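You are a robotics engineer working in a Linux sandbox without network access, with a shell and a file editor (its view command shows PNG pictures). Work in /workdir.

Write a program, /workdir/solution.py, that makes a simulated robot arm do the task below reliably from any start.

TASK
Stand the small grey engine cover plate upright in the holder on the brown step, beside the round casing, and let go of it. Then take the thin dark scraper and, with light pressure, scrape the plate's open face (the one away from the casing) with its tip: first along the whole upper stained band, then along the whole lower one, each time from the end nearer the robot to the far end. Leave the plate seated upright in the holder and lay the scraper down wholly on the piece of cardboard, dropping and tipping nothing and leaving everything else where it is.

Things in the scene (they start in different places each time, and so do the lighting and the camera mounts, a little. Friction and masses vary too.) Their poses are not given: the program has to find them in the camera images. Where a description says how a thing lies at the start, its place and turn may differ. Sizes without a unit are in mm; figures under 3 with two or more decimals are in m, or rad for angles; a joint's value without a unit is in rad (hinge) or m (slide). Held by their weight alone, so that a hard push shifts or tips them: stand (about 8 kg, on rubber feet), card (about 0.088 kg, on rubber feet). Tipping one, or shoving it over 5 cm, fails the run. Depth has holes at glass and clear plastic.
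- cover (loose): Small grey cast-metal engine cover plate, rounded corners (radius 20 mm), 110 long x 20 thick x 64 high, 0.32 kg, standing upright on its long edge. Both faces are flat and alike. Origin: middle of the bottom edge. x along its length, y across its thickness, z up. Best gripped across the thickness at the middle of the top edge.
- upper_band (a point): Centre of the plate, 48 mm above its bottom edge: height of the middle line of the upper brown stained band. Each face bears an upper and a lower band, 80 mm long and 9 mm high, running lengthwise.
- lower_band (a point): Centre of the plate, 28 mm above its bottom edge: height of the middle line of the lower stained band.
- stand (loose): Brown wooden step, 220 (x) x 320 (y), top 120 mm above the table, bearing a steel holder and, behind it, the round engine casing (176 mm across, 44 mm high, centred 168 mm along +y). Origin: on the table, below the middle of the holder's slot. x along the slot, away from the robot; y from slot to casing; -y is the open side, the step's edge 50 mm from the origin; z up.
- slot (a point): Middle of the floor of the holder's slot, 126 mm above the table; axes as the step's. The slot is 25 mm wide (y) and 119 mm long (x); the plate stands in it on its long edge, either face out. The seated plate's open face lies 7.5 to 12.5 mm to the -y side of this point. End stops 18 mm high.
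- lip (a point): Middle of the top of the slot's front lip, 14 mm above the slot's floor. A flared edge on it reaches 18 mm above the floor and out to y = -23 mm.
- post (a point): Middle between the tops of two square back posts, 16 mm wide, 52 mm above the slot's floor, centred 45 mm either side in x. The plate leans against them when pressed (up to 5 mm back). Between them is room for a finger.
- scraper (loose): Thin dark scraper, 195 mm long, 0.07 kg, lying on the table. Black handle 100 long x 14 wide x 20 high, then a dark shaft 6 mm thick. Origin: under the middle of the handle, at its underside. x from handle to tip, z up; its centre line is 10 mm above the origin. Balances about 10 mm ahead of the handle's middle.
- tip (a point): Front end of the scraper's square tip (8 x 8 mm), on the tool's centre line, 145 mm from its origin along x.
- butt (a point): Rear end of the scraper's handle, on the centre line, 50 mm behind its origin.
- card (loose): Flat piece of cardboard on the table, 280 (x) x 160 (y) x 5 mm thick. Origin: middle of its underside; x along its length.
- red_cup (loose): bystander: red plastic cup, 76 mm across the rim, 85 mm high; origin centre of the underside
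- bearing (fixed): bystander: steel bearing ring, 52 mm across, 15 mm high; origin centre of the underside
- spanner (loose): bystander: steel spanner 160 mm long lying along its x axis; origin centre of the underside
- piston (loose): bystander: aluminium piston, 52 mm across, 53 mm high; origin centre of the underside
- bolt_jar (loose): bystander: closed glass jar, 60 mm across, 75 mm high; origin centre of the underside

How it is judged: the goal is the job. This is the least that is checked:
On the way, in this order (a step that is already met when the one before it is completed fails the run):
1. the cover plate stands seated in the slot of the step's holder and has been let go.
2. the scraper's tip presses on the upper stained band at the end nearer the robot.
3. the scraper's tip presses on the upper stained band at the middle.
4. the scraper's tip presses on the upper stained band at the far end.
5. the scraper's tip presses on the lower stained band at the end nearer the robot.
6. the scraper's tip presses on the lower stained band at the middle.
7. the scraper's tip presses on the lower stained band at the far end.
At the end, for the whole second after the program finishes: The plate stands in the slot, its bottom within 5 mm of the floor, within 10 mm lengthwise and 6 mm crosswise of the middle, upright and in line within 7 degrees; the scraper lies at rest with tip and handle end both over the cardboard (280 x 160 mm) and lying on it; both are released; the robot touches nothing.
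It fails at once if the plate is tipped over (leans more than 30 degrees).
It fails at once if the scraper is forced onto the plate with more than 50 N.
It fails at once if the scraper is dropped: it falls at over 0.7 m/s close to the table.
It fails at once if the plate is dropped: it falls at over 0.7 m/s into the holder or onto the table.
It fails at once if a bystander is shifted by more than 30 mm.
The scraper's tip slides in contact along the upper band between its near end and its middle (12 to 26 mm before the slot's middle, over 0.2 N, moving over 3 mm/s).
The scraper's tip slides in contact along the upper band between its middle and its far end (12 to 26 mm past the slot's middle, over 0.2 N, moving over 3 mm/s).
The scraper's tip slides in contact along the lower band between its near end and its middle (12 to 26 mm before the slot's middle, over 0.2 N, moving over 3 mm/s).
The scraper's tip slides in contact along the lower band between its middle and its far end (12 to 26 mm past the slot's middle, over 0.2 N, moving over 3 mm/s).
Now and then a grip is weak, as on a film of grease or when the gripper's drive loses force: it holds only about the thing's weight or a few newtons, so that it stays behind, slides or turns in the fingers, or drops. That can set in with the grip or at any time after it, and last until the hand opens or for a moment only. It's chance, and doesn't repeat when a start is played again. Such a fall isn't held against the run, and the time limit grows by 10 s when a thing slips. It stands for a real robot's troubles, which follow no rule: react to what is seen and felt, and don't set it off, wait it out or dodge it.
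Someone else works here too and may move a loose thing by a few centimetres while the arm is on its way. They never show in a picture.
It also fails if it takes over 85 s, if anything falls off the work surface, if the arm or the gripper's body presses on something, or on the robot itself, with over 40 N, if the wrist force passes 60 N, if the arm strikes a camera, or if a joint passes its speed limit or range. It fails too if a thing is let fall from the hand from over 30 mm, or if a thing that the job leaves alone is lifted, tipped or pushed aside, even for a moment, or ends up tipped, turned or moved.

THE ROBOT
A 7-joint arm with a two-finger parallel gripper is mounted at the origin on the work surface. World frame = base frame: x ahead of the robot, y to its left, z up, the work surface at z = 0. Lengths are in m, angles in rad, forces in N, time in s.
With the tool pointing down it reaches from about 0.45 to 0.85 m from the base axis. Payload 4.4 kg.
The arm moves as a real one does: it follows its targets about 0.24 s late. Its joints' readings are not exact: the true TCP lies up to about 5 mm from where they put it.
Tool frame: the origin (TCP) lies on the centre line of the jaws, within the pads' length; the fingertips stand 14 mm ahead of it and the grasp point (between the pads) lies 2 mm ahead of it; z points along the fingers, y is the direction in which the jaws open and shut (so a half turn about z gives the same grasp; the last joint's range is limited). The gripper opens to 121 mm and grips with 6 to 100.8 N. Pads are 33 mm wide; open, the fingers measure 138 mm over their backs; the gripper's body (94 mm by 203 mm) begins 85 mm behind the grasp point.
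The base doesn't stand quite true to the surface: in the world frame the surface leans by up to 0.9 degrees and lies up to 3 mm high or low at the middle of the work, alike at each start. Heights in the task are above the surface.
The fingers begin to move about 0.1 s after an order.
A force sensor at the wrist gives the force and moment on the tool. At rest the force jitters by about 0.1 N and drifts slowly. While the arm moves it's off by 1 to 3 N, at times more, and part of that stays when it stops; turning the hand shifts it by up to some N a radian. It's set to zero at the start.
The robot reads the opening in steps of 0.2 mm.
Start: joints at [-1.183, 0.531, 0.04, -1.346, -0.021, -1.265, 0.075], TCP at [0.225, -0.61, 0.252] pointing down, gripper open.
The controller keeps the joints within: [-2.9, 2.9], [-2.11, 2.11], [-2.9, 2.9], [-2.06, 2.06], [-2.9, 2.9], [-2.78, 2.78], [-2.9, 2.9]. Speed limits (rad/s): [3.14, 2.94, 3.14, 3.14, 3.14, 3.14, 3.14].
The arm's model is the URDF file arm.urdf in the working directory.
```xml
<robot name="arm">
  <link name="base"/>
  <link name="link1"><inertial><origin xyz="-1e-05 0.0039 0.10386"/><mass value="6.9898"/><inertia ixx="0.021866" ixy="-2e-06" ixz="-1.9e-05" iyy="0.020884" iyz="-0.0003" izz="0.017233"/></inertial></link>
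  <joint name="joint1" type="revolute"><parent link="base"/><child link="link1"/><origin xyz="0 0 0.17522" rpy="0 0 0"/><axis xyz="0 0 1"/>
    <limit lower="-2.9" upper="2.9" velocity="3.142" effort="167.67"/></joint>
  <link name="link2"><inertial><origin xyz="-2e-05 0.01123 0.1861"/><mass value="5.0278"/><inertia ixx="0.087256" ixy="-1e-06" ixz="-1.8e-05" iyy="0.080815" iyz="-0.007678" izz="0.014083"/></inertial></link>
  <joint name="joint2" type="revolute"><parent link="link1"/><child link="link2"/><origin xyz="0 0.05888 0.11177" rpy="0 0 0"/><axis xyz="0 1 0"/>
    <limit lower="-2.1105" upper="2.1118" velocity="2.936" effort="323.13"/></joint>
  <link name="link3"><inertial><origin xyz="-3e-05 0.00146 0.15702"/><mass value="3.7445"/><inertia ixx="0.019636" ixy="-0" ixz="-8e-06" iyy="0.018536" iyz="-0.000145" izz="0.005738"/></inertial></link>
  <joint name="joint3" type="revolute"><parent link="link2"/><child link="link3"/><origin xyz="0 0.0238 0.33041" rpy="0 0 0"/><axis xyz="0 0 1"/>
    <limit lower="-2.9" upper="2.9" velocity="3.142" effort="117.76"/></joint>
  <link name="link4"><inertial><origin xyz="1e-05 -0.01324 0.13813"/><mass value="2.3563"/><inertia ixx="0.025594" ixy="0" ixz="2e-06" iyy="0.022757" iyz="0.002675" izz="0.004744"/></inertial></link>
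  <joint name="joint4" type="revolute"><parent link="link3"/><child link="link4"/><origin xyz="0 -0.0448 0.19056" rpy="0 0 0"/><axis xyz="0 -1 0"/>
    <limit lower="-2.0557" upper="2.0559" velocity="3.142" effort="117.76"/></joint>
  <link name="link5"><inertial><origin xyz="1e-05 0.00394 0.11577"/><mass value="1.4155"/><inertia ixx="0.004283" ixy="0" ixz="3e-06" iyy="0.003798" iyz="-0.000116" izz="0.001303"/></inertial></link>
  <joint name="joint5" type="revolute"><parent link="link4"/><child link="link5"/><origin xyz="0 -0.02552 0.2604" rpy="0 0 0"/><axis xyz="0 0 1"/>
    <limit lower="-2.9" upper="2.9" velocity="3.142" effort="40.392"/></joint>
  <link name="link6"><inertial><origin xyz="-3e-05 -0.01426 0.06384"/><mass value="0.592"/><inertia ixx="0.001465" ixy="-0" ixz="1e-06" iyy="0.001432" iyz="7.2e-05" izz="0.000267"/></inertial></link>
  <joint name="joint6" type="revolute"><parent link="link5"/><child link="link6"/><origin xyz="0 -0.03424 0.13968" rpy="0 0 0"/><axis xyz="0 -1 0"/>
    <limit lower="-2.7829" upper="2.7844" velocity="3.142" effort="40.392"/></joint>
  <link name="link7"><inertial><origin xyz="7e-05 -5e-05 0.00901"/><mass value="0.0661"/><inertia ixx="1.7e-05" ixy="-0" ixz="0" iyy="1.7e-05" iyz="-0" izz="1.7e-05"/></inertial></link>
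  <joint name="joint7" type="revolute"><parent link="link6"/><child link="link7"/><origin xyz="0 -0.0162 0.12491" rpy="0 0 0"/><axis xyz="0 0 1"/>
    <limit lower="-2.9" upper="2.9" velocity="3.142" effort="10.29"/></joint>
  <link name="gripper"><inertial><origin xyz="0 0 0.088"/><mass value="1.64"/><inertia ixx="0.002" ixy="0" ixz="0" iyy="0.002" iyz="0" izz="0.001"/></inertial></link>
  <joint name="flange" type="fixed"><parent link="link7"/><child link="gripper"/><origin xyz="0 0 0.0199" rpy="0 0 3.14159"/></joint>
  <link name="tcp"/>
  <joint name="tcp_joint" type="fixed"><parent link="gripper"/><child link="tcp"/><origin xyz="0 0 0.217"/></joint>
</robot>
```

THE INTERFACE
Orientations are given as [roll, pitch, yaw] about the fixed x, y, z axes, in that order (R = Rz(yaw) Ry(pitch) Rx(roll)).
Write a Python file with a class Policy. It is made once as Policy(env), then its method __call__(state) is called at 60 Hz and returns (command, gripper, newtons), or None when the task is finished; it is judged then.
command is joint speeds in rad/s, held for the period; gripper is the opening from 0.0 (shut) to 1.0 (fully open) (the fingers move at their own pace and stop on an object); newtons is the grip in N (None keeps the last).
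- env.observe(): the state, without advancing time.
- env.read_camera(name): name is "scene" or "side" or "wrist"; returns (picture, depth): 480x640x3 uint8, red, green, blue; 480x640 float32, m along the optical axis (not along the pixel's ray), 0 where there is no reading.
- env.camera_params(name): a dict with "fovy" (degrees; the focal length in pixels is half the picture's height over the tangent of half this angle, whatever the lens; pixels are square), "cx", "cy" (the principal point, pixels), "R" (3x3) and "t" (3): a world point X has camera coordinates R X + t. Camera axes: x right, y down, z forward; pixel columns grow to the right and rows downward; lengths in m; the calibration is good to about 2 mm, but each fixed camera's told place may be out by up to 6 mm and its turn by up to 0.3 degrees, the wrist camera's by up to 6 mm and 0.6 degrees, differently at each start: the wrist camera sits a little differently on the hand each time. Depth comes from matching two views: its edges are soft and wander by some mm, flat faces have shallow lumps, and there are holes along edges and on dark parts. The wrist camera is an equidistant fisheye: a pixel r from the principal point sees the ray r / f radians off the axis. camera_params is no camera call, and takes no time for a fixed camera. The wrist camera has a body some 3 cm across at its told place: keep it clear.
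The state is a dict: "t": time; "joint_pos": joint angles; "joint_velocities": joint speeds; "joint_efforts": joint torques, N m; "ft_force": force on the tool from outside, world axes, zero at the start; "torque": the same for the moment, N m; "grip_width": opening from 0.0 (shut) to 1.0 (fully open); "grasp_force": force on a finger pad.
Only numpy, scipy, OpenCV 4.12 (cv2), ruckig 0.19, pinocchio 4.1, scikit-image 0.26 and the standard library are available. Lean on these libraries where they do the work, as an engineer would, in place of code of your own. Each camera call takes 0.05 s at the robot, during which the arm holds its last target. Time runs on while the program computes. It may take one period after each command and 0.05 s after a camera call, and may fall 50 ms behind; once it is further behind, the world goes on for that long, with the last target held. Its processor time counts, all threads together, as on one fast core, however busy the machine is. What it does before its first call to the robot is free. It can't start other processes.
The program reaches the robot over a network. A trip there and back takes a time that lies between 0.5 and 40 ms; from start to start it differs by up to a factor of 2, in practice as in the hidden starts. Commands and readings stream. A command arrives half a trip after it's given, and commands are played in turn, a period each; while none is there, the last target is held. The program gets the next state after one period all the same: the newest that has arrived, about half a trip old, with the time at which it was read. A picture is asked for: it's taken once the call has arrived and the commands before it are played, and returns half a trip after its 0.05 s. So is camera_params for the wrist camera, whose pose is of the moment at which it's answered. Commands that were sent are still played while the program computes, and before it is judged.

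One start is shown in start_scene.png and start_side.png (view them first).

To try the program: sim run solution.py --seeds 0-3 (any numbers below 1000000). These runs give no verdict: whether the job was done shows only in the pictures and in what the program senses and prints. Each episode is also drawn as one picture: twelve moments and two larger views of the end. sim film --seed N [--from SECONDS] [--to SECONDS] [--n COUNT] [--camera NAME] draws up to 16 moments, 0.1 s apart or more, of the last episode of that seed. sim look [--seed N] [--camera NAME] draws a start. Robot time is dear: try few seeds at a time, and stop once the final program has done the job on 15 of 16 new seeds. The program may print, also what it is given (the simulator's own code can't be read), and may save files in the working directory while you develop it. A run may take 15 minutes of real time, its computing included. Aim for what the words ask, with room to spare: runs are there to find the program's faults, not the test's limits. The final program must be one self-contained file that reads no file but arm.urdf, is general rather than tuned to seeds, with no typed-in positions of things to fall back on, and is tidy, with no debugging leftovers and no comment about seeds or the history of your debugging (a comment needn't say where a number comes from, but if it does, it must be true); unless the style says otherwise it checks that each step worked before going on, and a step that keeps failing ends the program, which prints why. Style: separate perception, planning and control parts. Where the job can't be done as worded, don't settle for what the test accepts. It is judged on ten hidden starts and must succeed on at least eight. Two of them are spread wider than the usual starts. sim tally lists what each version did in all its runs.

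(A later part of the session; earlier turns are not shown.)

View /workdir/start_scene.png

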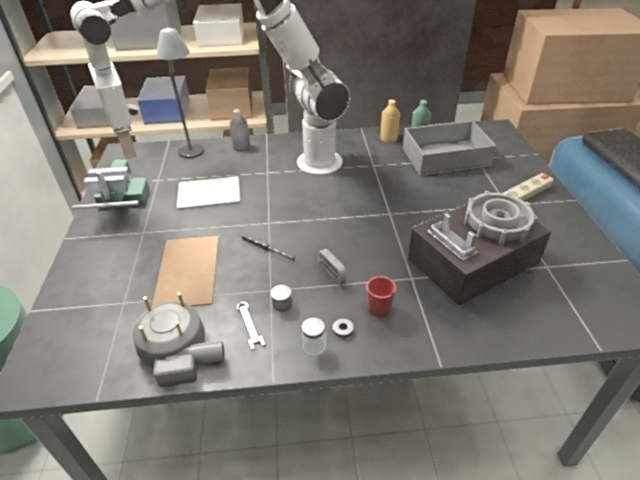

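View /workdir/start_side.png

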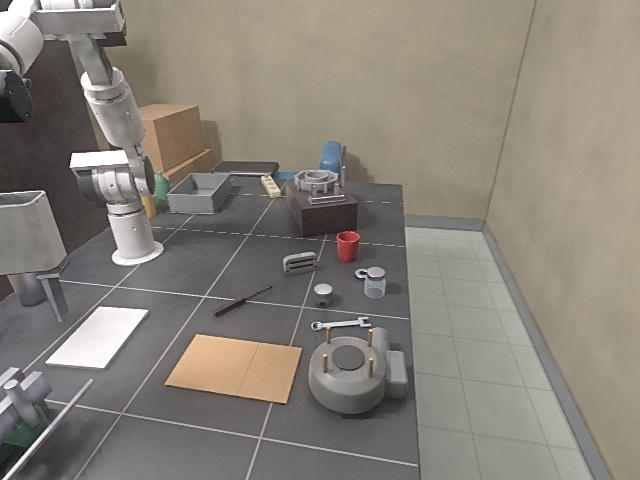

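```bash
cd /workdir; cat > solution.py <<'E'
"""Seat the cover plate in its holder, scrape both stained bands, lay the scraper on the card.

Parts: perception (pictures -> poses), planning (poses -> grasps and paths), control (paths ->
joint speeds) and the job, which strings them together. Steps that take time are generators that
yield one joint speed command per period. Poses are pinocchio SE3s in the level frame: the base
frame tilted to lie true to the work surface.
"""
from collections import deque
from dataclasses import dataclass

import cv2
import numpy as np
import pinocchio as pin
from ruckig import InputParameter, Ruckig, Trajectory
from scipy.optimize import least_squares

DT = 1 / 60

# The hand, in the tool frame.
MAX_OPENING = 0.121
FINGERTIP = 0.014
FINGER_THICKNESS = 0.0125
PAD_HALF_WIDTH = 0.0165
PAD_HEEL = -0.044               # rear end of the pads, as measured with the wrist camera
BODY_FRONT = -0.083
BODY_HALF_SIZE = (0.047, 0.1015)

# The things, in their own frames.
PLATE_LENGTH, PLATE_THICKNESS, PLATE_HEIGHT, PLATE_CORNER = 0.110, 0.020, 0.064, 0.020
BAND_HEIGHTS = {"upper": 0.048, "lower": 0.028}
BAND_HALF_LENGTH = 0.040
SLOT_FLOOR, SLOT_PLAY, POST_HEIGHT, LIP_HEIGHT = 0.126, 0.0025, 0.052, 0.018
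HANDLE_WIDTH, HANDLE_HEIGHT = 0.014, 0.020
SCRAPER_TIP, SCRAPER_BUTT, SCRAPER_BALANCE, SCRAPER_AXIS = 0.145, -0.050, 0.010, 0.010
SHAFT_RADIUS = 0.003
CARD_THICKNESS = 0.005


class StepFailed(Exception):
    """A step did not work; it may be tried again."""


def pose(x=0.0, y=0.0, z=0.0, roll=0.0, pitch=0.0, yaw=0.0):
    return pin.SE3(pin.rpy.rpyToMatrix(roll, pitch, yaw), np.array([x, y, z], float))


def raised(frame, height):
    return pose(z=height) * frame


def yaw_of(frame):
    return np.arctan2(frame.rotation[1, 0], frame.rotation[0, 0])


def wrap(angle):
    return (angle + np.pi) % (2 * np.pi) - np.pi


def to_local(frame, points):
    return (points - frame.translation.astype(points.dtype)) @ frame.rotation.astype(points.dtype)


def separation(a, b):
    """Distance and angle between two poses."""
    step = a.actInv(b)
    return np.linalg.norm(step.translation), np.linalg.norm(pin.log3(step.rotation))


def box_distance(points, low, high):
    gap = np.maximum(np.subtract(low, points), points - np.asarray(high))
    return np.linalg.norm(np.maximum(gap, 0), axis=-1) + np.minimum(gap.max(axis=-1), 0)


def hand_distances(points, opening):
    """Distances of tool-frame points from the fingers and from the gripper's body."""
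    folded = np.concatenate([np.abs(points[..., :2]), points[..., 2:]], axis=-1)
    fingers = box_distance(folded, (-1, opening / 2, BODY_FRONT),
                           (PAD_HALF_WIDTH, opening / 2 + FINGER_THICKNESS, FINGERTIP))
    return fingers, box_distance(folded, (-1, -1, -1), (*BODY_HALF_SIZE, BODY_FRONT))


# --------------------------------------------------------------------------------------------
# Perception
# --------------------------------------------------------------------------------------------

class Lens:
    def __init__(self, params, fisheye):
        self.focal = 240 / np.tan(np.radians(params["fovy"]) / 2)
        self.centre = np.array([params["cx"], params["cy"]])
        self.fisheye = fisheye
        xy = (np.dstack(np.meshgrid(np.arange(640), np.arange(480))) - self.centre) / self.focal
        if fisheye:
            angle = np.linalg.norm(xy, axis=-1, keepdims=True) + 1e-9
            xy *= np.tan(angle) / angle
        self.rays = np.dstack([xy, np.ones((480, 640))]).astype(np.float32)

    def project(self, points):
        xy = points[..., :2] / np.maximum(points[..., 2:], 1e-3)
        if self.fisheye:
            slope = np.linalg.norm(xy, axis=-1, keepdims=True) + 1e-9
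            xy = xy * np.arctan(slope) / slope
        return (xy * self.focal + self.centre).astype(np.float32)

    def unproject(self, depth, camera):
        """The point each pixel sees, given the camera's pose; NaN where there is no reading."""
        depth = np.where(depth > 0, depth, np.float32(np.nan))
        return to_local(camera.inverse(), self.rays * depth[..., None])


def fit_surface(points):
    """Coefficients (a, b, c) of the work surface z = a x + b y + c."""
    points = points[::4, ::4].reshape(-1, 3)
    points = points[(abs(points[:, 2]) < 0.03) & (abs(points[:, 0] - 0.55) < 0.4)
                    & (abs(points[:, 1]) < 0.75)].astype(float)
    if len(points) < 300:
        raise StepFailed("the work surface is not in view")
    design = np.c_[points[:, :2], np.ones(len(points))]
    plane = np.array([0, 0, np.median(points[:, 2])])
    for _ in range(6):
        error = abs(design @ plane - points[:, 2])
        near = error <= np.percentile(error, 65)
        plane = np.linalg.lstsq(design[near], points[near, 2], rcond=None)[0]
    return plane


class View:
    """One picture as points, with heights taken from the surface as this picture sees it."""

    def __init__(self, rgb, depth, lens, camera):
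        self.rgb, self.lens, self.camera = rgb, lens, camera
        self.points = lens.unproject(depth, camera)
        self.plane = fit_surface(self.points)
        self.height = (self.points[..., 2] - self.surface(self.points[..., :2])).astype(np.float32)

    def surface(self, xy):
        return xy @ self.plane[:2] + self.plane[2]

    def sample(self, xy, level):
        """Height and colour of what is seen along the rays through a 2-D array of places."""
        points = np.dstack([xy, self.surface(xy) + level])
        pixels = self.lens.project(to_local(self.camera, points))
        return (cv2.remap(self.height, pixels, None, cv2.INTER_LINEAR, borderValue=np.nan),
                cv2.remap(self.rgb, pixels, None, cv2.INTER_LINEAR))


class WristView(View):
    """A picture from the hand, with the hand itself blanked out of the heights."""

    def __init__(self, rgb, depth, lens, tool, mount, opening):
        super().__init__(rgb, depth, lens, tool * mount)
        self.tool = tool
        self.tool_points = to_local(tool, self.points)
        on_hand = np.minimum(*hand_distances(self.tool_points[::2, ::2], opening)) < 0.003
        on_hand = cv2.dilate(on_hand.astype(np.uint8), np.ones((7, 7), np.uint8))
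        self.height[cv2.resize(on_hand, (640, 480), interpolation=cv2.INTER_NEAREST) > 0] = np.nan

    def obstacles(self):
        """Points of everything that stands on the surface."""
        return self.points[::3, ::3][self.height[::3, ::3] > 0.008]


def mount_error(points):
    """Offset in the wrist camera's told place, from tool-frame points of the open fingers."""
    points = points[(abs(points[..., 0]) < 0.03) & (abs(points[..., 2] + 0.03) < 0.03)]
    offsets = []
    for side in (-1, 1):
        x, y, z = points[abs(side * points[:, 1] - 0.065) < 0.015].T
        pad = z > -0.035
        if pad.sum() < 200:
            raise StepFailed("the wrist camera does not see the fingers")
        face = np.percentile(side * y[pad], 30)
        behind_face = side * y - face
        flank = np.median(x[pad & (behind_face > 0.002)])
        heel = (behind_face > 0.001) & (behind_face < 0.0023) & (x < flank - 0.003) & (z < -0.03)
        offsets.append([flank - PAD_HALF_WIDTH, side * face, np.median(z[heel]) - PAD_HEEL])
    return np.mean(offsets, axis=0)


def within(low, high):
    """Evidence that the height seen lies in a range; a half where nothing is seen."""
    def evidence(height, _):
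        margin = np.minimum(height - low, high - height)
        return np.nan_to_num(np.clip(margin / 0.008 + 0.5, 0, 1), nan=0.5)
    return evidence


def below(high):
    return within(-1, high)


def cardboard(expected):
    """Evidence that flat, tan material is (or is not) seen; a half where the view is blocked."""
    def evidence(height, rgb):
        red, green, blue = np.moveaxis(rgb.astype(np.float32), -1, 0)
        tan = (red > 1.12 * blue + 6) & (green > blue) & (green > 0.55 * red) & (red > 50)
        return np.where(abs(height) < 0.02, tan == expected, 0.5)
    return evidence


def line(x0, y0, x1, y1, count):
    return np.linspace((x0, y0), (x1, y1), count)


def both_sides(x0, x1, y, count):
    return [line(x0, y, x1, y, count), line(x0, -y, x1, -y, count)]


def both_ends(x, y0, y1, count):
    return [line(x, y0, x, y1, count), line(-x, y0, -x, y1, count)]


def edge(points, normal, level, top):
    """Rows (x, y, nx, ny, level, top): along the normal, the height drops from top past level."""
    return np.c_[points, np.tile([*normal, level, top], (len(points), 1))]


def side_edges(x0, x1, y, count, level, top):
    left, right = both_sides(x0, x1, y, count)
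    return [edge(left, (0, 1), level, top), edge(right, (0, -1), level, top)]


def end_edges(x, y0, y1, count, level, top, outward=1):
    far, near = both_ends(x, y0, y1, count)
    return [edge(far, (outward, 0), level, top), edge(near, (-outward, 0), level, top)]


@dataclass
class Shape:
    """How a thing looks from above.

    layers: (level, evidence, patches) each; every patch of probe points must show the evidence.
    edges: outline points for the fine fit. top: probe points and height of a flat upper face.
    """
    name: str
    yaws: np.ndarray
    stride: int
    layers: list
    edges: list = None
    top: tuple = None
    min_score: float = 0.5


def plate_shape():
    level = PLATE_HEIGHT - 0.006
    end = PLATE_LENGTH / 2 - PLATE_CORNER + np.sqrt(PLATE_CORNER**2 - (PLATE_CORNER - 0.006)**2)
    return Shape(
        "plate", np.radians(np.arange(-90, 90, 6)), 1,
        [(0.060, within(0.052, 0.072), both_sides(-0.044, -0.004, 0.004, 6)
          + both_sides(0.004, 0.044, 0.004, 6)),
         (0.060, below(0.050), both_sides(-0.045, 0.045, 0.030, 7)
          + both_ends(0.068, -0.008, 0.008, 3))],
        side_edges(-0.035, 0.035, PLATE_THICKNESS / 2, 15, level, PLATE_HEIGHT)
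        + end_edges(end, -0.005, 0.005, 6, level, PLATE_HEIGHT),
        (line(-0.03, 0, 0.03, 0, 30), PLATE_HEIGHT), min_score=0.55)


def scraper_shape():
    return Shape(
        "scraper", np.radians(np.arange(-180, 180, 5)), 1,
        [(0.017, within(0.010, 0.030), [line(-0.042, 0, -0.004, 0, 8), line(0.004, 0, 0.042, 0, 8)]),
         (0.017, below(0.009), both_sides(-0.045, 0.045, 0.022, 9)
          + [line(-0.066, -0.008, -0.066, 0.008, 3)]),
         (0.011, within(0.004, 0.021), [line(0.065, 0, 0.135, 0, 10)]),
         (0.011, below(0.008), both_sides(0.065, 0.135, 0.016, 6))],
        side_edges(-0.042, 0.042, HANDLE_WIDTH / 2, 12, 0.012, HANDLE_HEIGHT)
        + side_edges(0.065, 0.130, SHAFT_RADIUS, 8, 0.008, 0.013)
        + [edge(line(SCRAPER_BUTT, -0.003, SCRAPER_BUTT, 0.003, 5), (-1, 0), 0.012, HANDLE_HEIGHT),
           edge(line(SCRAPER_TIP, -0.001, SCRAPER_TIP, 0.001, 5), (1, 0), 0.008, 0.014)],
        (line(-0.035, 0, 0.035, 0, 30), HANDLE_HEIGHT), min_score=0.45)


def stand_shape():
    angles = np.linspace(0, 2 * np.pi, 12, endpoint=False)
    casing = np.c_[0.08 * np.cos(angles), 0.168 + 0.08 * np.sin(angles)]
    stop_top = SLOT_FLOOR + LIP_HEIGHT
    return Shape(
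        "step", np.radians(np.arange(-90, 90, 3)), 2,
        [(0.120, within(0.108, 0.195), [line(-0.1, -0.042, 0.1, -0.042, 6),
                                        line(-0.1, 0.26, 0.1, 0.26, 6)]
          + both_ends(0.102, -0.04, 0.26, 6)),
         (0.120, below(0.112), [line(-0.1, -0.064, 0.1, -0.064, 6),
                                line(0.124, -0.04, 0.124, 0.26, 6),
                                line(-0.124, -0.04, -0.124, 0.05, 3)]),
         (0.160, within(0.140, 0.180), [casing])],
        [edge(line(-0.1, -0.050, 0.1, -0.050, 24), (0, -1), 0.114, 0.120),
         edge(line(-0.05, -0.0125, 0.05, -0.0125, 16), (0, 1), 0.134, 0.141)]
        + end_edges(0.110, -0.04, 0.07, 10, 0.114, 0.120)
        + end_edges(0.0595, -0.008, 0.006, 8, 0.136, stop_top, outward=-1),
        (np.vstack(both_ends(0.088, -0.035, 0.05, 20)), 0.120), min_score=0.4)


def card_shape():
    return Shape(
        "card", np.radians(np.arange(-90, 90, 3)), 2,
        [(CARD_THICKNESS, cardboard(True), both_sides(-0.13, 0.13, 0.072, 8)
          + both_ends(0.132, -0.07, 0.07, 5)),
         (CARD_THICKNESS, cardboard(False), both_sides(-0.13, 0.13, 0.090, 8)
          + both_ends(0.150, -0.07, 0.07, 5))], min_score=0.35)


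PLATE, SCRAPER, STAND, CARD = plate_shape(), scraper_shape(), stand_shape(), card_shape()


def search(view, shape, centre, radius, base=0.0):
    """Best match of a shape within a radius, standing at height base: (score, (x, y, yaw))."""
    cell = 0.004
    reach = max(np.hypot(*patch.T).max() for *_, patches in shape.layers for patch in patches)
    steps = np.arange(-int((radius + reach) / cell) - 2, int((radius + reach) / cell) + 3)
    index = np.dstack(np.meshgrid(steps, steps, indexing="ij"))
    grid = centre + cell * index
    maps = []
    for level, evidence, _ in shape.layers:
        height, rgb = view.sample(grid, base + level)
        maps.append(evidence(height - base, rgb).astype(np.float32))
    places = np.flatnonzero((maps[0] >= 0.5 + 1e-3) & (index % shape.stride == 0).all(axis=-1)
                            & (cell * np.linalg.norm(index, axis=-1) < radius))
    if not len(places):
        return 0.0, None
    cos, sin = np.cos(shape.yaws)[:, None], np.sin(shape.yaws)[:, None]
    log_score = np.zeros((len(places), len(shape.yaws)), np.float32)
    for evidence, (*_, patches) in zip(maps, shape.layers):
        for x, y in (patch.T / cell for patch in patches):
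            offsets = np.rint(cos * x - sin * y) * len(steps) + np.rint(sin * x + cos * y)
            agreement = evidence.take(places[:, None, None] + offsets.astype(int)).mean(axis=-1)
            log_score += np.log(0.02 + 0.98 * agreement) / 3
    place, turn = np.unravel_index(log_score.argmax(), log_score.shape)
    return np.exp(log_score.max()), np.array([*grid.reshape(-1, 2)[places[place]], shape.yaws[turn]])


def rotation_2d(yaw):
    return np.array([[np.cos(yaw), -np.sin(yaw)], [np.sin(yaw), np.cos(yaw)]])


def fit_edges(view, shape, place, base):
    """Refine (x, y, yaw) on the drops in height at a shape's outline; None if they don't fit."""
    edges = np.vstack(shape.edges)
    level, top = base + edges[:, 4:5], base + edges[:, 5:6]
    for span in (0.014, 0.007, 0.004):
        arms, normals = (edges[:, i:i + 2] @ rotation_2d(place[2]).T for i in (0, 2))
        along = np.arange(-span, span, 0.0004)
        xy = (place[:2] + arms)[:, None] + along[:, None] * normals[:, None]
        height, _ = view.sample(xy, (level + top) / 2)
        peak = np.maximum(height[:, :-1], np.roll(height, 6, axis=1)[:, :-1])
        drop = (height[:, :-1] >= level) & (height[:, 1:] < level) & ~(peak > top + 0.008)
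        seen = drop.any(axis=1)
        if seen.sum() < 12:
            return None
        offset = along[np.where(drop, abs(along[:-1]), np.inf).argmin(axis=1)][seen] + 0.0002
        design = np.c_[normals, arms[:, 0] * normals[:, 1] - arms[:, 1] * normals[:, 0]][seen]
        step = least_squares(lambda p: 1000 * (design @ p - offset), np.zeros(3),
                             jac=lambda p: 1000 * design, loss="soft_l1", x_scale="jac").x
        place = place + step
    fitting = edges[seen][abs(design @ step - offset) < 0.0038]
    held_in_x = np.count_nonzero(fitting[:, 2]) >= 3
    return place if held_in_x and len(fitting) >= 0.4 * len(edges) else None


def locate_roughly(views, shape):
    """A thing's pose to within a centimetre or two, anywhere in front of the robot."""
    score, place = max((search(view, shape, np.array([0.6, 0.0]), 0.65) for view in views),
                       key=lambda match: match[0])
    if score < shape.min_score:
        raise StepFailed(f"the {shape.name} is not to be seen")
    return pose(*place[:2], yaw=place[2])


def locate(view, shape, expected, base=0.0):
    """A thing's pose from close up, within 10 cm of where it is expected; None if it isn't."""
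    score, place = search(view, shape, expected.translation[:2], 0.10, base)
    if score < 0.6 * shape.min_score:
        return None
    if shape.edges is None:
        return pose(*place[:2], view.surface(place[:2]), yaw=place[2])
    place = fit_edges(view, shape, place, base)
    if place is None:
        return None
    probes, top = shape.top
    height, _ = view.sample((place[:2] + probes @ rotation_2d(place[2]).T)[None], base + top)
    height = height[abs(height - base - top) < 0.010]
    if len(height) < 8:
        return None
    return pose(*place[:2], view.surface(place[:2]) + np.median(height) - top, yaw=place[2])


def plate_in_hand(view, expected):
    """The plate's pose in the tool frame, from its outline between the fingers, or None."""
    points = view.tool_points[abs(view.tool_points[..., 1]) < 0.005]
    points = to_local(expected, points[points[:, 2] > BODY_FRONT + 0.02])
    points = points[(abs(points[:, 0]) < 0.075) & (points[:, 2] > 0.020)][::4].astype(float)
    if len(points) < 60:
        return None
    flat = np.array([PLATE_LENGTH, PLATE_HEIGHT]) / 2 - PLATE_CORNER

    def moved(p):
        return pose(p[0], 0, p[1] + PLATE_HEIGHT / 2, pitch=p[2])

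    def residual(p):
        return 1000 * (box_distance(to_local(moved(p), points)[:, ::2], -flat, flat) - PLATE_CORNER)

    fit = least_squares(residual, np.zeros(3), loss="soft_l1", x_scale=(0.001, 0.001, 0.02))
    if np.mean(abs(fit.fun) < 1.5) < 0.7:
        return None
    return expected * moved(fit.x) * pose(z=-PLATE_HEIGHT / 2)


def scraper_in_hand(view):
    """The scraper's pose in the tool frame, from its shaft ahead of the fingers, or None."""
    points = view.tool_points
    points = points[(abs(points[..., 1]) < 0.012) & (abs(points[..., 0] - 0.105) < 0.075)
                    & (abs(points[..., 2] - 0.010) < 0.045)].astype(float)
    slices = np.floor(points[:, 0] / 0.003)
    ridge = []
    for index in np.unique(slices):
        section = points[slices == index]
        section = section[section[:, 2] < section[:, 2].min() + 0.002]
        if len(section) >= 8:
            ridge.append(np.median(section, axis=0))
    ridge = np.array(ridge).reshape(-1, 3)
    gaps = np.flatnonzero(np.linalg.norm(np.diff(ridge, axis=0), axis=1) > 0.012)
    ridge = max(np.split(ridge, gaps + 1), key=len)
    if len(ridge) < 20:
        return None
    shaft = ridge[abs(ridge[-1, 0] - 0.042 - ridge[:, 0]) < 0.028]
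    *axis, x, y, z = cv2.fitLine(shaft.astype(np.float32), cv2.DIST_L1, 0, 1e-4, 1e-4).ravel()
    axis = np.sign(axis[0]) * np.array(axis, float)
    crest = pose(x, y, z, roll=np.pi, pitch=-np.arcsin(axis[2]), yaw=np.arctan2(axis[1], axis[0]))
    local = to_local(crest, points)
    on_line = local[(np.hypot(local[:, 1], local[:, 2]) < 0.0035) & (local[:, 0] < 0.055), 0]
    return crest * pose(np.percentile(on_line, 99.5) - SCRAPER_TIP, 0, -SHAFT_RADIUS - SCRAPER_AXIS)


class Cameras:
    """Takes the pictures. On creation it finds the level frame and the wrist camera's mount."""

    def __init__(self, env, kinematics):
        self.env, self.kinematics = env, kinematics
        params = {name: env.camera_params(name) for name in ("scene", "side", "wrist")}
        self.lenses = {name: Lens(p, name == "wrist") for name, p in params.items()}
        self.told = {name: pin.SE3(p["R"], p["t"]).inverse() for name, p in params.items()}

        self.mount = kinematics.forward(env.observe()["joint_pos"]).actInv(self.told["wrist"])
        fingers = self.lenses["wrist"].unproject(env.read_camera("wrist")[1], self.mount)
        self.mount = pose(*-mount_error(fingers)) * self.mount

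        a, b, c = np.mean([view.plane for view in self.overview()], axis=0)
        kinematics.level = pose(z=c, roll=np.arctan(b), pitch=-np.arctan(a))

    def overview(self):
        return [View(*self.env.read_camera(name), self.lenses[name],
                     self.kinematics.level.actInv(self.told[name])) for name in ("scene", "side")]

    def close_up(self):
        rgb, depth = self.env.read_camera("wrist")
        state = self.env.observe()
        return WristView(rgb, depth, self.lenses["wrist"], self.kinematics.forward(state["joint_pos"]),
                         self.mount, state["grip_width"] * MAX_OPENING)


# --------------------------------------------------------------------------------------------
# Planning
# --------------------------------------------------------------------------------------------

TRAVEL_HEIGHT = 0.26
PLATE_GRASP_HEIGHT = 0.042      # of the TCP; the fingertips stay 10 mm above the holder's lip
FINGERTIP_CLEARANCE = 0.003
POINTING_DOWN = pose(roll=np.pi)


class Kinematics:
    """Arm postures as coordinates (radius, bearing, z, yaw - bearing, pitch, roll, joint 3).

    Joint 3 swings the elbow aside, which gains reach near the base and range in joint 7.
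    """
    LIMITS = np.array([2.9, 2.11, 2.9, 2.055, 2.9, 2.78, 2.9]) - 0.02
    SOLVED = [0, 1, 3, 4, 5, 6]
    SWIVELS = (0, -0.3, 0.3, -0.6, 0.6, -0.9, 0.9, -1.2, -1.5)

    def __init__(self):
        self.model = pin.buildModelFromUrdf("arm.urdf")
        self.data = self.model.createData()
        self.tcp = self.model.getFrameId("tcp")
        self.level = pose()

    def forward(self, joints):
        pin.framesForwardKinematics(self.model, self.data, joints)
        return self.level.actInv(self.data.oMf[self.tcp])

    @staticmethod
    def posture(tool, swivel, near_turn=0.0):
        x, y, z = tool.translation
        roll, pitch, yaw = pin.rpy.matrixToRpy(tool.rotation)
        bearing = np.arctan2(y, x)
        turn = near_turn + wrap(yaw - bearing - near_turn)
        return np.array([np.hypot(x, y), bearing, z, turn, pitch, wrap(roll - np.pi), swivel])

    @staticmethod
    def tool(posture):
        radius, bearing, z, turn, pitch, roll, _ = posture
        return pose(radius * np.cos(bearing), radius * np.sin(bearing), z,
                    roll + np.pi, pitch, turn + bearing)

    def inverse(self, posture, joints=None):
        """Joint angles for a posture (None if there are none), starting from a guess."""
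        if joints is None:
            joints = [posture[1], 0.6, 0, -1.6, 0, -0.9, -posture[3]]
        joints = np.array(joints, float)
        joints[2] = posture[6]
        target = self.tool(posture)
        for _ in range(40):
            error = pin.log6(self.forward(joints).actInv(target)).vector
            if abs(error).max() < 1e-6:
                return joints
            jacobian = pin.computeFrameJacobian(self.model, self.data, joints, self.tcp)[:, self.SOLVED]
            step = np.linalg.solve(jacobian.T @ jacobian + 1e-6 * np.eye(6), jacobian.T @ error)
            joints[self.SOLVED] += step * min(1, 0.4 / abs(step).max())
        return None

    def reach(self, tools):
        """The posture for the first of some poses, such that it can go on to the rest, or None."""
        turn = self.posture(tools[0], 0)[3]
        for swivel in self.SWIVELS:
            for near_turn in (turn, turn - np.copysign(2 * np.pi, turn)):
                if abs(near_turn) > np.pi + 0.6:
                    continue
                postures = [self.posture(tool, swivel, near_turn) for tool in tools]
                if all(joints is not None and (abs(joints) < self.LIMITS - 0.04).all()
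                       for joints in map(self.inverse, postures)):
                    return postures[0]
        return None


class Path:
    """Straight legs between postures, each jerk-limited, overlapping a little at the corners."""
    SPEED = np.array([0.5, 0.9, 0.5, 2.0, 1.0, 1.0, 1.0])
    OVERLAP = 0.22

    def __init__(self, postures, pace):
        self.start, self.legs, self.duration = postures[0], [], 0.0
        for change in np.diff(postures, axis=0):
            length = np.max(abs(change) / self.SPEED)
            if length < 1e-6:
                continue
            request, profile = InputParameter(1), Trajectory(1)
            request.current_position, request.target_position = [0.0], [length]
            request.max_velocity, request.max_acceleration = [pace], [3 * pace]
            request.max_jerk = [18 * pace]
            Ruckig(1).calculate(request, profile)
            begin = max(self.duration - min(self.OVERLAP, profile.duration / 3), 0.0)
            self.legs.append((begin, profile, change / length))
            self.duration = begin + profile.duration

    def at(self, time):
        return self.start + sum(
            direction * profile.at_time(np.clip(time - begin, 0, profile.duration))[0][0]
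            for begin, profile, direction in self.legs)


def over_the_top(start, goal):
    """Postures that lead up to travel height, across, and down to the goal."""
    corners = np.array([start, goal])
    corners[:, 2] = np.maximum(corners[:, 2], TRAVEL_HEIGHT)
    return [*corners, goal]


def facing_outward(frame):
    """Of the two alike poses of a symmetric thing, the one whose x points away from the robot."""
    return frame if frame.rotation[:2, 0] @ frame.translation[:2] > 0 else frame * pose(yaw=np.pi)


def plate_grasps(plate):
    """(Tool pose, opening) pairs for the plate, the best first."""
    for shift in (0.0, 0.008, -0.008):
        for opening in (0.050, 0.036):
            yield plate * pose(shift, 0, PLATE_GRASP_HEIGHT) * POINTING_DOWN, opening


def scraper_grasps(scraper):
    """(Tool pose, opening) pairs for the scraper, the best first.

    The camera's side of the hand is toward the tip. Leaning the hand about the scraper's axis
    lifts the wide gripper body away from anything tall beside it.
    """
    for lean in np.radians([0, 5, -5, 10, -10, 15, -15, 20, -20, 25, -25]):
        for shift in (0.0, 0.012, -0.020):
            for opening in (0.040, 0.028):
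                dip = (opening / 2 + 0.009) * abs(np.sin(lean))
                tips = (FINGERTIP_CLEARANCE + dip - SCRAPER_AXIS) / np.cos(lean)
                yield (scraper * pose(SCRAPER_BALANCE + shift, 0, SCRAPER_AXIS, roll=lean)
                       * pose(z=tips + FINGERTIP) * POINTING_DOWN), opening


def free_grasp(grasps, obstacles):
    """The first grasp at which, and above which, the hand is clear of all obstacle points."""
    for tool, opening in grasps:
        near = obstacles[np.linalg.norm(obstacles[:, :2] - tool.translation[:2], axis=1) < 0.2]
        for back in (0.0, 0.03, 0.06):
            fingers, body = hand_distances(to_local(tool * pose(z=-back), near), opening)
            if np.count_nonzero((fingers < 0.002) | (body < 0.006)) > 4:
                break
        else:
            return tool, opening
    raise StepFailed("there is no room for the hand")


# --------------------------------------------------------------------------------------------
# Control
# --------------------------------------------------------------------------------------------

class Arm:
    """Moves the arm and fingers, and watches the wrist force and the grip while it does."""
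    JOINT_SPEED = 2.6
    GRIP_FORCE = 60.0
    BUMP_FORCE = 18.0

    def __init__(self, kinematics, state):
        self.kinematics = kinematics
        self.joints = np.array(state["joint_pos"])
        self.posture = kinematics.posture(kinematics.forward(self.joints), self.joints[2])
        self.opening = MAX_OPENING
        self.held_width = None
        self.forces = deque(maxlen=12)
        self.sense(state)

    def sense(self, state):
        self.state = state
        self.forces.append(state["ft_force"])

    @property
    def target(self):
        return self.kinematics.tool(self.posture)

    @property
    def actual(self):
        return self.kinematics.forward(self.state["joint_pos"])

    @property
    def width(self):
        return self.state["grip_width"] * MAX_OPENING

    def force(self, samples=3):
        return np.mean(list(self.forces)[-samples:], axis=0)

    def posture_at(self, tool):
        return self.kinematics.posture(tool, self.posture[6], self.posture[3])

    def step(self, posture):
        """Command a posture close to the last one."""
        joints = self.kinematics.inverse(posture, self.joints)
        if joints is None or (abs(joints) > self.kinematics.LIMITS).any():
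            raise StepFailed("the path leaves the arm's reach")
        periods = int(abs(joints - self.joints).max() / (self.JOINT_SPEED * DT)) + 1
        speeds = (joints - self.joints) / (periods * DT)
        self.joints, self.posture = joints, posture
        for _ in range(periods):
            yield speeds
        if self.held_width is not None and self.width < self.held_width - 0.005:
            self.held_width = None
            raise StepFailed("it slipped out of the fingers")

    def wait(self, seconds):
        for _ in range(round(seconds / DT)):
            yield from self.step(self.posture)

    def settle(self):
        """Wait until the arm has caught up with its target."""
        trail = deque(maxlen=5)
        for _ in range(round(1.2 / DT)):
            yield from self.step(self.posture)
            trail.append(self.actual)
            drift, spin = separation(trail[0], trail[-1])
            lag, _ = separation(trail[-1], self.target)
            if len(trail) == trail.maxlen and drift < 0.0003 and spin < 0.002 and lag < 0.002:
                return

    def follow(self, postures, pace=1.0, bump=BUMP_FORCE):
        """Move through postures; stop and fail if the force changes by more than bump."""
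        path, rest = Path([self.posture, *postures], pace), self.force(12)
        for time in np.arange(DT, path.duration + DT, DT):
            yield from self.step(path.at(time))
            if np.linalg.norm(self.force() - rest) > bump:
                yield from self.recoil()
                raise StepFailed("the hand met something on its way")

    def recoil(self):
        """Draw the target back to where the arm is."""
        start, goal = self.posture, self.posture_at(self.actual)
        for share in (0.25, 0.5, 0.75, 1.0):
            yield from self.step(start + share * (goal - start))

    def move(self, *tools, **options):
        yield from self.follow([self.posture_at(tool) for tool in tools], **options)

    def travel(self, tools, pace=1.0):
        """Go by way of travel height to the first pose, in a posture that suits the rest too."""
        above = raised(tools[0], max(TRAVEL_HEIGHT - tools[0].translation[2], 0))
        goal = self.kinematics.reach([*tools, above])
        if goal is None:
            raise StepFailed("the place is out of reach")
        yield from self.follow(over_the_top(self.posture, goal), pace)

    def touch(self, direction, distance, speed, force):
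        """Creep along a direction until it resists; returns whether it did within the distance."""
        start, rest = self.target, self.force(8)
        for travelled in np.arange(0, distance + 0.3 * speed, speed * DT):
            yield from self.step(self.posture_at(pose(*direction * min(travelled, distance)) * start))
            if (rest - self.force()) @ direction > force:
                yield from self.recoil()
                return True
        return False

    def set_opening(self, opening):
        self.opening, self.held_width = opening, None

    def await_fingers(self):
        yield from self.wait(0.15)
        widths = deque(maxlen=6)
        for _ in range(round(1.5 / DT)):
            yield from self.step(self.posture)
            widths.append(self.width)
            if len(widths) == widths.maxlen and np.ptp(widths) < 0.0005:
                return

    def grip(self, narrowest, widest):
        self.set_opening(0.0)
        yield from self.await_fingers()
        if not narrowest < self.width < widest:
            raise StepFailed(f"the fingers closed to {1000 * self.width:.0f} mm")
        self.held_width = self.width

    def release(self):
        self.set_opening(min(self.width + 0.020, MAX_OPENING))
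        yield from self.await_fingers()


class Scrape:
    """One stroke: the tip slides along a line under position control, pressing under force control."""
    FORCE = 4.0
    GAIN = 0.0008               # m/s per N of force error
    APPROACH_SPEED = 0.006
    SLIDE_SPEED = 0.025
    RAMP_TIME = 0.3
    MAX_ADVANCE = 0.016

    def __init__(self, arm, along, inward):
        self.arm, self.along, self.inward = arm, along, inward
        self.start, self.rest = arm.target, arm.force(12)
        self.advance = 0.0

    def pressure(self):
        return (self.rest - self.arm.force()) @ self.inward

    def command(self, slid):
        if self.advance > self.MAX_ADVANCE:
            raise StepFailed("the tip gives way or finds no plate")
        if self.pressure() > 5 * self.FORCE:
            raise StepFailed("the tip presses too hard")
        offset = self.along * slid + self.inward * self.advance
        yield from self.arm.step(self.arm.posture_at(pose(*offset) * self.start))

    def regulate(self, slid):
        self.advance += self.GAIN * (self.FORCE - self.pressure()) * DT
        yield from self.command(slid)

    def run(self, length):
        while self.pressure() < 1.0:
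            self.advance += self.APPROACH_SPEED * DT
            yield from self.command(0.0)
        steady = 0
        for _ in range(round(3.0 / DT)):
            yield from self.regulate(0.0)
            steady = steady + 1 if self.pressure() > 0.6 * self.FORCE else 0
            if steady > 15:
                break
        ramp = np.ones(round(self.RAMP_TIME / DT))
        steps = np.convolve(np.ones(round(length / self.SLIDE_SPEED / DT)), ramp)
        pressures = []
        for slid in length * np.cumsum(np.r_[steps, 0 * ramp]) / steps.sum():
            yield from self.regulate(slid)
            pressures.append(self.pressure())
        if np.convolve(pressures, np.ones(6) / 6, "valid").min() < 0.7:
            raise StepFailed("the tip lost touch with the plate")
        return min(pressures), max(pressures)


# --------------------------------------------------------------------------------------------
# The job
# --------------------------------------------------------------------------------------------

DOWN = np.array([0.0, 0.0, -1.0])


class Job:
    ATTEMPTS = 4

    def __init__(self, env, kinematics):
        self.cameras = Cameras(env, kinematics)
        self.arm = Arm(kinematics, env.observe())
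        self.poses = {}         # last known pose of each thing, by name
        self.in_hand = None     # pose of the held thing in the tool frame

    def say(self, text):
        print(f"{self.arm.state['t']:5.1f} s  {text}")

    def run(self):
        views = self.cameras.overview()
        for shape in (PLATE, STAND, SCRAPER, CARD):
            self.poses[shape.name] = locate_roughly(views, shape)
        yield from self.pick_plate()
        yield from self.insert_plate()
        yield from self.check_plate()
        yield from self.pick_scraper()
        yield from self.scrape_bands()
        yield from self.lay_scraper_down()
        yield from self.check_scraper()
        self.say("done")

    def look(self):
        yield from self.arm.settle()
        return self.cameras.close_up()

    def find(self, view, shape, base=0.0):
        found = locate(view, shape, self.poses[shape.name], base)
        if found is None:
            raise StepFailed(f"the {shape.name} is not where it was")
        if shape in (PLATE, CARD):
            found = facing_outward(found)
        self.poses[shape.name] = found
        self.say(f"{shape.name} {np.round(1000*found.translation,1)} {np.degrees(yaw_of(found)):.1f}")
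        return found

    def reach_for(self, shape, grasps):
        """Put the open fingers round a thing, looking again until it stays where it was seen."""
        arm = self.arm
        tool, opening = next(grasps(self.poses[shape.name]))
        arm.set_opening(opening)
        lookout = raised(tool, 0.15 - tool.translation[2]) * pose(x=-0.02)
        yield from arm.travel([lookout, tool])
        obstacles = np.empty((0, 3), np.float32)
        for _ in range(5):
            view = yield from self.look()
            thing = self.find(view, shape)
            obstacles = view.obstacles()
            tool, opening = free_grasp(grasps(thing), obstacles)
            ready = tool * pose(z=-0.06)
            distance, angle = separation(arm.target, ready)
            if distance < 0.005 and angle < 0.06 and opening == arm.opening:
                break
            arm.set_opening(opening)
            goal = arm.kinematics.reach([ready, tool])
            if goal is None:
                raise StepFailed(f"the {shape.name} is out of reach")
            yield from arm.follow([goal], pace=0.7)
        else:
            raise StepFailed(f"the {shape.name} keeps moving")
        yield from arm.move(ready, tool, pace=0.3, bump=8.0)
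        yield from arm.settle()
        self.in_hand = arm.actual.actInv(thing)

    def pick_plate(self):
        arm = self.arm
        self.poses["plate"] = facing_outward(self.poses["plate"])
        yield from self.reach_for(PLATE, plate_grasps)
        yield from arm.grip(PLATE_THICKNESS - 0.003, PLATE_THICKNESS + 0.003)
        planned = self.in_hand = pose(self.in_hand.translation[0], 0, self.in_hand.translation[2], roll=np.pi)
        yield from arm.move(raised(arm.target, 0.012), pace=0.4)
        self.measure_plate((yield from self.look()))
        if separation(planned, self.in_hand)[0] > 0.004:
            raise StepFailed("the plate did not come up with the hand")

    def measure_plate(self, view):
        self.in_hand = plate_in_hand(view, self.in_hand)
        if self.in_hand is None:
            raise StepFailed("the plate is not in the hand as it should be")
        self.say(f"in hand {np.round(1000*self.in_hand.translation,1)} {np.degrees(pin.rpy.matrixToRpy(self.in_hand.rotation)).round(1)}")

    def insert_plate(self):
        arm = self.arm

        def tool_for(x, y, z):
            return self.poses["step"] * pose(x, y, SLOT_FLOOR + z) * self.in_hand.inverse()

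        clear = POST_HEIGHT + 0.012
        yield from arm.travel([tool_for(-0.06, -0.03, clear + 0.025), tool_for(0, 0, 0)], pace=0.7)
        for _ in range(5):
            view = yield from self.look()
            self.measure_plate(view)
            self.find(view, STAND)
            ready = tool_for(0, -0.002, clear)
            distance, angle = separation(arm.target, ready)
            if distance < 0.004 and angle < 0.03:
                break
            yield from arm.move(ready, pace=0.6)
        else:
            raise StepFailed("the plate and the slot don't come into line")
        yield from arm.move(ready, tool_for(0, -0.002, LIP_HEIGHT + 0.012), tool_for(0, 0, LIP_HEIGHT + 0.003),
                            pace=0.25, bump=8.0)
        yield from arm.move(tool_for(0, 0, 0.004), pace=0.05, bump=6.0)
        yield from arm.settle()
        toward_posts = self.poses["step"].rotation[:, 1]
        if not (yield from arm.touch(toward_posts, SLOT_PLAY + 0.004, 0.005, 1.5)):
            raise StepFailed("the plate finds no posts")
        self.say(f"posts {np.round(1000*self.poses['step'].actInv(arm.target*self.in_hand).translation,1)}")
        yield from arm.move(pose(*-0.0005 * toward_posts) * arm.target, pace=0.3)
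        yield from arm.settle()
        if not (yield from arm.touch(DOWN, 0.010, 0.006, 2.5)):
            raise StepFailed("the plate finds no floor")
        self.say(f"floor {np.round(1000*self.poses['step'].actInv(arm.target*self.in_hand).translation,1)}")
        self.poses["plate"] = arm.target * self.in_hand
        yield from arm.release()
        yield from arm.move(raised(arm.target, 0.05), tool_for(-0.04, 0, 0.09), pace=0.7)

    def check_plate(self):
        view = yield from self.look()
        stand, plate = self.find(view, STAND), self.find(view, PLATE, SLOT_FLOOR)
        offset = (stand * pose(z=SLOT_FLOOR)).actInv(plate)
        self.say(f"seated {np.round(1000*offset.translation,1)}")

    def pick_scraper(self):
        arm = self.arm
        yield from self.reach_for(SCRAPER, scraper_grasps)
        yield from arm.grip(HANDLE_WIDTH - 0.003, HANDLE_HEIGHT + 0.003)
        self.say(f"planned {np.round(1000*self.in_hand.translation,1)}")

    def measure_scraper(self, view):
        self.in_hand = scraper_in_hand(view)
        if self.in_hand is None:
            raise StepFailed("the scraper is not in the hand as it should be")
        self.say(f"in hand {np.round(1000*self.in_hand.translation,1)} {np.degrees(pin.rpy.matrixToRpy(self.in_hand.rotation)).round(1)}")

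    def scrape_bands(self):
        arm = self.arm

        def tool_for(x, gap, z):
            tip = self.poses["plate"] * pose(x, -PLATE_THICKNESS / 2 - gap, z, yaw=np.pi / 2)
            return tip * (self.in_hand * pose(SCRAPER_TIP, 0, SCRAPER_AXIS)).inverse()

        self.in_hand = pose(*self.in_hand.translation, roll=np.pi)
        ends = [tool_for(x, 0.01, BAND_HEIGHTS["lower"]) for x in (-BAND_HALF_LENGTH, BAND_HALF_LENGTH)]
        yield from arm.travel([tool_for(-0.02, -0.05, 0.135), *ends])
        view = yield from self.look()
        self.measure_scraper(view)
        self.find(view, PLATE, SLOT_FLOOR)
        yield from arm.move(tool_for(-BAND_HALF_LENGTH, 0.02, 0.12), tool_for(-BAND_HALF_LENGTH, 0.015, BAND_HEIGHTS["upper"]), pace=0.6)
        along, inward = self.poses["plate"].rotation[:, :2].T
        for name, height in BAND_HEIGHTS.items():
            yield from arm.move(tool_for(-BAND_HALF_LENGTH, 0.012, height), tool_for(-BAND_HALF_LENGTH, 0.004, height), pace=0.5)
            yield from arm.settle()
            yield from arm.wait(0.15)
            lightest, hardest = yield from Scrape(arm, along, inward).run(2 * BAND_HALF_LENGTH)
            self.say(f"scraped the {name} band with {lightest:.1f} to {hardest:.1f} N")
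            yield from arm.move(tool_for(BAND_HALF_LENGTH, 0.012, height), pace=0.5)
        yield from arm.move(tool_for(0.02, 0.02, 0.12), tool_for(0.02, -0.05, 0.135))
        view = yield from self.look()
        self.measure_scraper(view)
        self.find(view, PLATE, SLOT_FLOOR)

    def lay_scraper_down(self):
        arm = self.arm

        def tool_for(height):
            middle = (SCRAPER_TIP + SCRAPER_BUTT) / 2
            return self.poses["card"] * pose(-middle, 0, CARD_THICKNESS + height) * self.in_hand.inverse()

        self.poses["card"] = facing_outward(self.poses["card"])
        yield from arm.travel([tool_for(0.2), tool_for(0)])
        view = yield from self.look()
        self.measure_scraper(view)
        self.find(view, CARD)
        yield from arm.move(tool_for(0.1), tool_for(0.006), pace=0.6)
        yield from arm.settle()
        if not (yield from arm.touch(DOWN, 0.014, 0.008, 1.5)):
            raise StepFailed("the scraper finds no card")
        self.say(f"card {np.round(1000*self.poses['card'].actInv(arm.target*self.in_hand).translation,1)}")
        self.poses["scraper"] = arm.target * self.in_hand
        yield from arm.release()
        yield from arm.move(raised(arm.target, 0.15))

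    def check_scraper(self):
        view = yield from self.look()
        self.find(view, CARD), self.find(view, SCRAPER, CARD_THICKNESS)


class Policy:
    def __init__(self, env):
        cv2.setNumThreads(1)
        self.job = Job(env, Kinematics())
        self.commands = self.job.run()

    def __call__(self, state):
        arm = self.job.arm
        arm.sense(state)
        try:
            speeds = next(self.commands, None)
        except StepFailed as failure:
            self.job.say(f"giving up: {failure}")
            return None
        return None if speeds is None else (speeds, arm.opening / MAX_OPENING, arm.GRIP_FORCE)
E
cat > dev/rec.py <<'E'
import sys, pickle, time, numpy as np, traceback
sys.path.insert(0,'/workdir')
import solution as S
class Env:
    def __init__(s,env): s.e=env;s.pics=[];s.params={}
    def observe(s):
        st=s.e.observe()
        if s.pics and s.pics[-1][3] is None: s.pics[-1][3]=st
        return st
    def camera_params(s,n): s.params[n]=s.e.camera_params(n);return s.params[n]
    def read_camera(s,n):
        r=s.e.read_camera(n);s.pics.append([n,r[0],r[1],None]);return r
class Policy(S.Policy):
    def __init__(s,env):
        s.env=Env(env);s.log=[];super().__init__(s.env)
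    def __call__(s,st):
        try: r=super().__call__(st)
        except Exception: print(traceback.format_exc());r=None
        a=s.job.arm;s.log.append((st,a.joints.copy(),a.opening))
        if r is None:
            n='data/run_%d.pkl'%(int(time.time()*1000)%10**8);print(n)
            pickle.dump(dict(pics=s.env.pics,params=s.env.params,log=s.log,mount=s.job.cameras.mount.homogeneous,level=a.kinematics.level.homogeneous),open(n,'wb'))
        return r
E
cat > dev/off1.py <<'E'
import sys,os,pickle,glob,time;os.chdir('/workdir');sys.path.insert(0,'.')
from solution import *
np.set_printoptions(precision=1,suppress=True,linewidth=170)
class E:
    def __init__(s,d): s.d=d;s.w='wrist'
    def observe(s): return s.d.get(s.w+'_st',s.d.get('state'))
    def camera_params(s,n): return s.d[n][1]
    def read_camera(s,n): return s.d[s.w if n=='wrist' else n][0]
f2=lambda T:None if T is None else np.r_[T.translation*1e3,np.degrees(yaw_of(T))]
for f in sorted(glob.glob('data/s*.pkl')):
    d=pickle.load(open(f,'rb'));e=E(d);k=Kinematics();t=time.time();C=Cameras(e,k);V=C.overview()
    P={s.name:locate_roughly(V,s) for s in(PLATE,STAND,SCRAPER,CARD)};t=time.time()-t
    print(f[-10:],'%.2f'%t,*[(f2(P[s.name]),[round(float(search(v,s,np.array([.6,0]),.65)[0]),2) for v in V]) for s in(PLATE,STAND,SCRAPER,CARD)])
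    if 'plate' in d:
        for w in('plate','scraper','stand','stand2'):
            e.w=w;t=time.time();v=C.close_up()
            print('  ',w,*[(f2(locate(v,s,P[s.name])),round(float(search(v,s,P[s.name].translation[:2],.1)[0]),2)) for s in(PLATE,STAND,SCRAPER,CARD)],time.time()-t)
E
OMP_NUM_THREADS=1 python3 dev/off1.py | sed 's/array//g'
```

```text
260618.pkl 2.66 (([488., -36.,   0., -72.]), [0.98, 0.93]) (([640., 216.,   0.,  27.]), [0.87, 0.84]) (([604., -72.,   0.,  60.]), [0.93, 0.84]) (([ 432., -304.,    0.,   -3.]), [0.49, 0.95])
261630.pkl 1.82 (([ 588., -220.,    0.,   -6.]), [0.98, 0.98]) (([552., 200.,   0.,   0.]), [0.9, 0.78]) (([560.,  56.,   0., 165.]), [0.9, 0.71]) (([ 496., -408.,    0.,    6.]), [0.49, 0.89])
290898.pkl 0.80 (([528., -92.,   0.,  12.]), [0.95, 0.9]) (([408., 264.,   0.,  15.]), [0.78, 0.72]) (([ 508.,   80.,    0., -110.]), [0.82, 0.64]) (([ 544., -368.,    0.,   -9.]), [0.61, 1.0])
290951.pkl 0.85 (([508., -76.,   0., -42.]), [0.95, 1.0]) (([504., 272.,   0.,   0.]), [0.86, 0.73]) (([556., -28.,   0., -30.]), [0.97, 0.63]) (([ 440., -416.,    0.,   -9.]), [0.44, 0.91])
292297.pkl 0.88 (([ 524., -152.,    0.,   72.]), [0.92, 0.93]) (([584., 368.,   0.,   9.]), [0.88, 0.63]) (([436.,  64.,   0.,  55.]), [0.89, 0.69]) (([ 536., -440.,    0.,  -12.]), [0.51, 1.0])
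292401.pkl 0.89 (([632.,  16.,   0.,   0.]), [0.92, 0.94]) (([584., 192.,   0.,   0.]), [0.82, 0.79]) (([ 396., -268.,    0.,   50.]), [0.95, 0.86]) (([ 616., -256.,    0.,   -6.]), [1.0, 0.68])
298571.pkl 0.81 (([480., -56.,   0.,  36.]), [0.98, 0.95]) (([624., 320.,   0.,   9.]), [0.84, 0.62]) (([476.,  60.,   0., -45.]), [0.75, 0.72]) (([ 432., -320.,    0.,    0.]), [0.63, 0.84])
299853.pkl 0.81 (([636.,  60.,   0.,  30.]), [0.98, 0.88]) (([568., 312.,   0.,   6.]), [0.88, 0.67]) (([496., -92.,   0., -45.]), [0.92, 0.98]) (([ 472., -400.,    0.,    9.]), [0.41, 0.96])
301416.pkl 0.81 (([ 520., -268.,    0.,    6.]), [0.86, 1.0]) (([592., 304.,   0.,  21.]), [0.87, 0.79]) (([ 488., -112.,    0.,   95.]), [0.77, 0.87]) (([ 384., -464.,    0.,   -9.]), [0.57, 0.82])
301967.pkl 0.82 (([ 476., -104.,    0.,   24.]), [0.97, 0.95]) (([512., 296.,   0.,  24.]), [0.89, 0.73]) (([452.,  36.,   0., -40.]), [0.94, 0.82]) (([ 520., -448.,    0.,    9.]), [0.65, 0.93])
305529.pkl 0.84 (([440., -88.,   0., -66.]), [0.97, 0.93]) (([480., 160.,   0.,   0.]), [0.93, 0.85]) (([ 520., -252.,    0., -180.]), [0.92, 0.87]) (([ 400., -440.,    0.,   -9.]), [0.45, 0.74])
305782.pkl 0.81 (([500.,  44.,   0.,  84.]), [1.0, 0.99]) (([640., 232.,   0.,   0.]), [0.92, 0.8]) (([ 460., -144.,    0.,   30.]), [0.9, 0.94]) (([ 592., -376.,    0.,    9.]), [0.5, 0.88])
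778268.pkl 1.10 (([488., -36.,   0., -72.]), [0.98, 0.93]) (([640., 216.,   0.,  27.]), [0.87, 0.84]) (([604., -72.,   0.,  60.]), [0.93, 0.84]) (([ 432., -304.,    0.,   -3.]), [0.49, 0.95])
   plate (([480.1, -37.8,   4. , -81.4]), 0.87) (None, 0.0) (([599.8, -71.4,   4.2,  59.3]), 1.0) (([ 336. , -296. ,    3.9,   -6. ]), 0.22) 0.16253900527954102
   scraper (([480.9, -36.7,   5.1, -80.6]), 0.59) (None, 0.18) (([598.5, -73.2,   4.4,  59.3]), 0.98) (None, 0.0) 0.1489567756652832
   stand (None, 0.0) (([630.7, 217.4,   4.6,  27.9]), 0.45) (None, 0.38) (None, 0.0) 0.15676474571228027
   stand2 (([480.6, -35.7,   6.2, -83.7]), 1.0) (([630.9, 217. ,   4.1,  27.1]), 0.43) (([598.9, -74.9,   5.7,  59.1]), 0.69) (([ 336., -296.,    8.,    3.]), 0.22) 0.18636751174926758
778587.pkl 1.31 (([632.,  16.,   0.,   0.]), [0.92, 0.94]) (([584., 192.,   0.,   0.]), [0.82, 0.79]) (([ 396., -268.,    0.,   50.]), [0.95, 0.86]) (([ 616., -256.,    0.,   -6.]), [1.0, 0.68])
   plate (([630.2,  16.7,  -0.5,  -3.3]), 0.74) (None, 0.28) (None, 0.0) (([ 624., -256.,   -0.,   -6.]), 0.46) 0.14966678619384766
   scraper (None, 0.0) (None, 0.0) (([ 394.8, -263.6,   -0.4,   48.6]), 0.95) (([ 608. , -264. ,   -1.3,   -6. ]), 0.7) 0.14102768898010254
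   stand (([631.3,  17.4,  -0.4,  -4. ]), 1.0) (([583.7, 190.1,  -0.5,   2.8]), 0.45) (None, 0.0) (([ 616. , -256. ,    0.3,   -6. ]), 0.66) 0.15993833541870117
   stand2 (([627.8,  16.4,  -0.6,  -4.3]), 0.95) (([582.5, 189. ,  -1.4,   2.3]), 0.41) (None, 0.0) (None, 0.0) 0.13957762718200684
```

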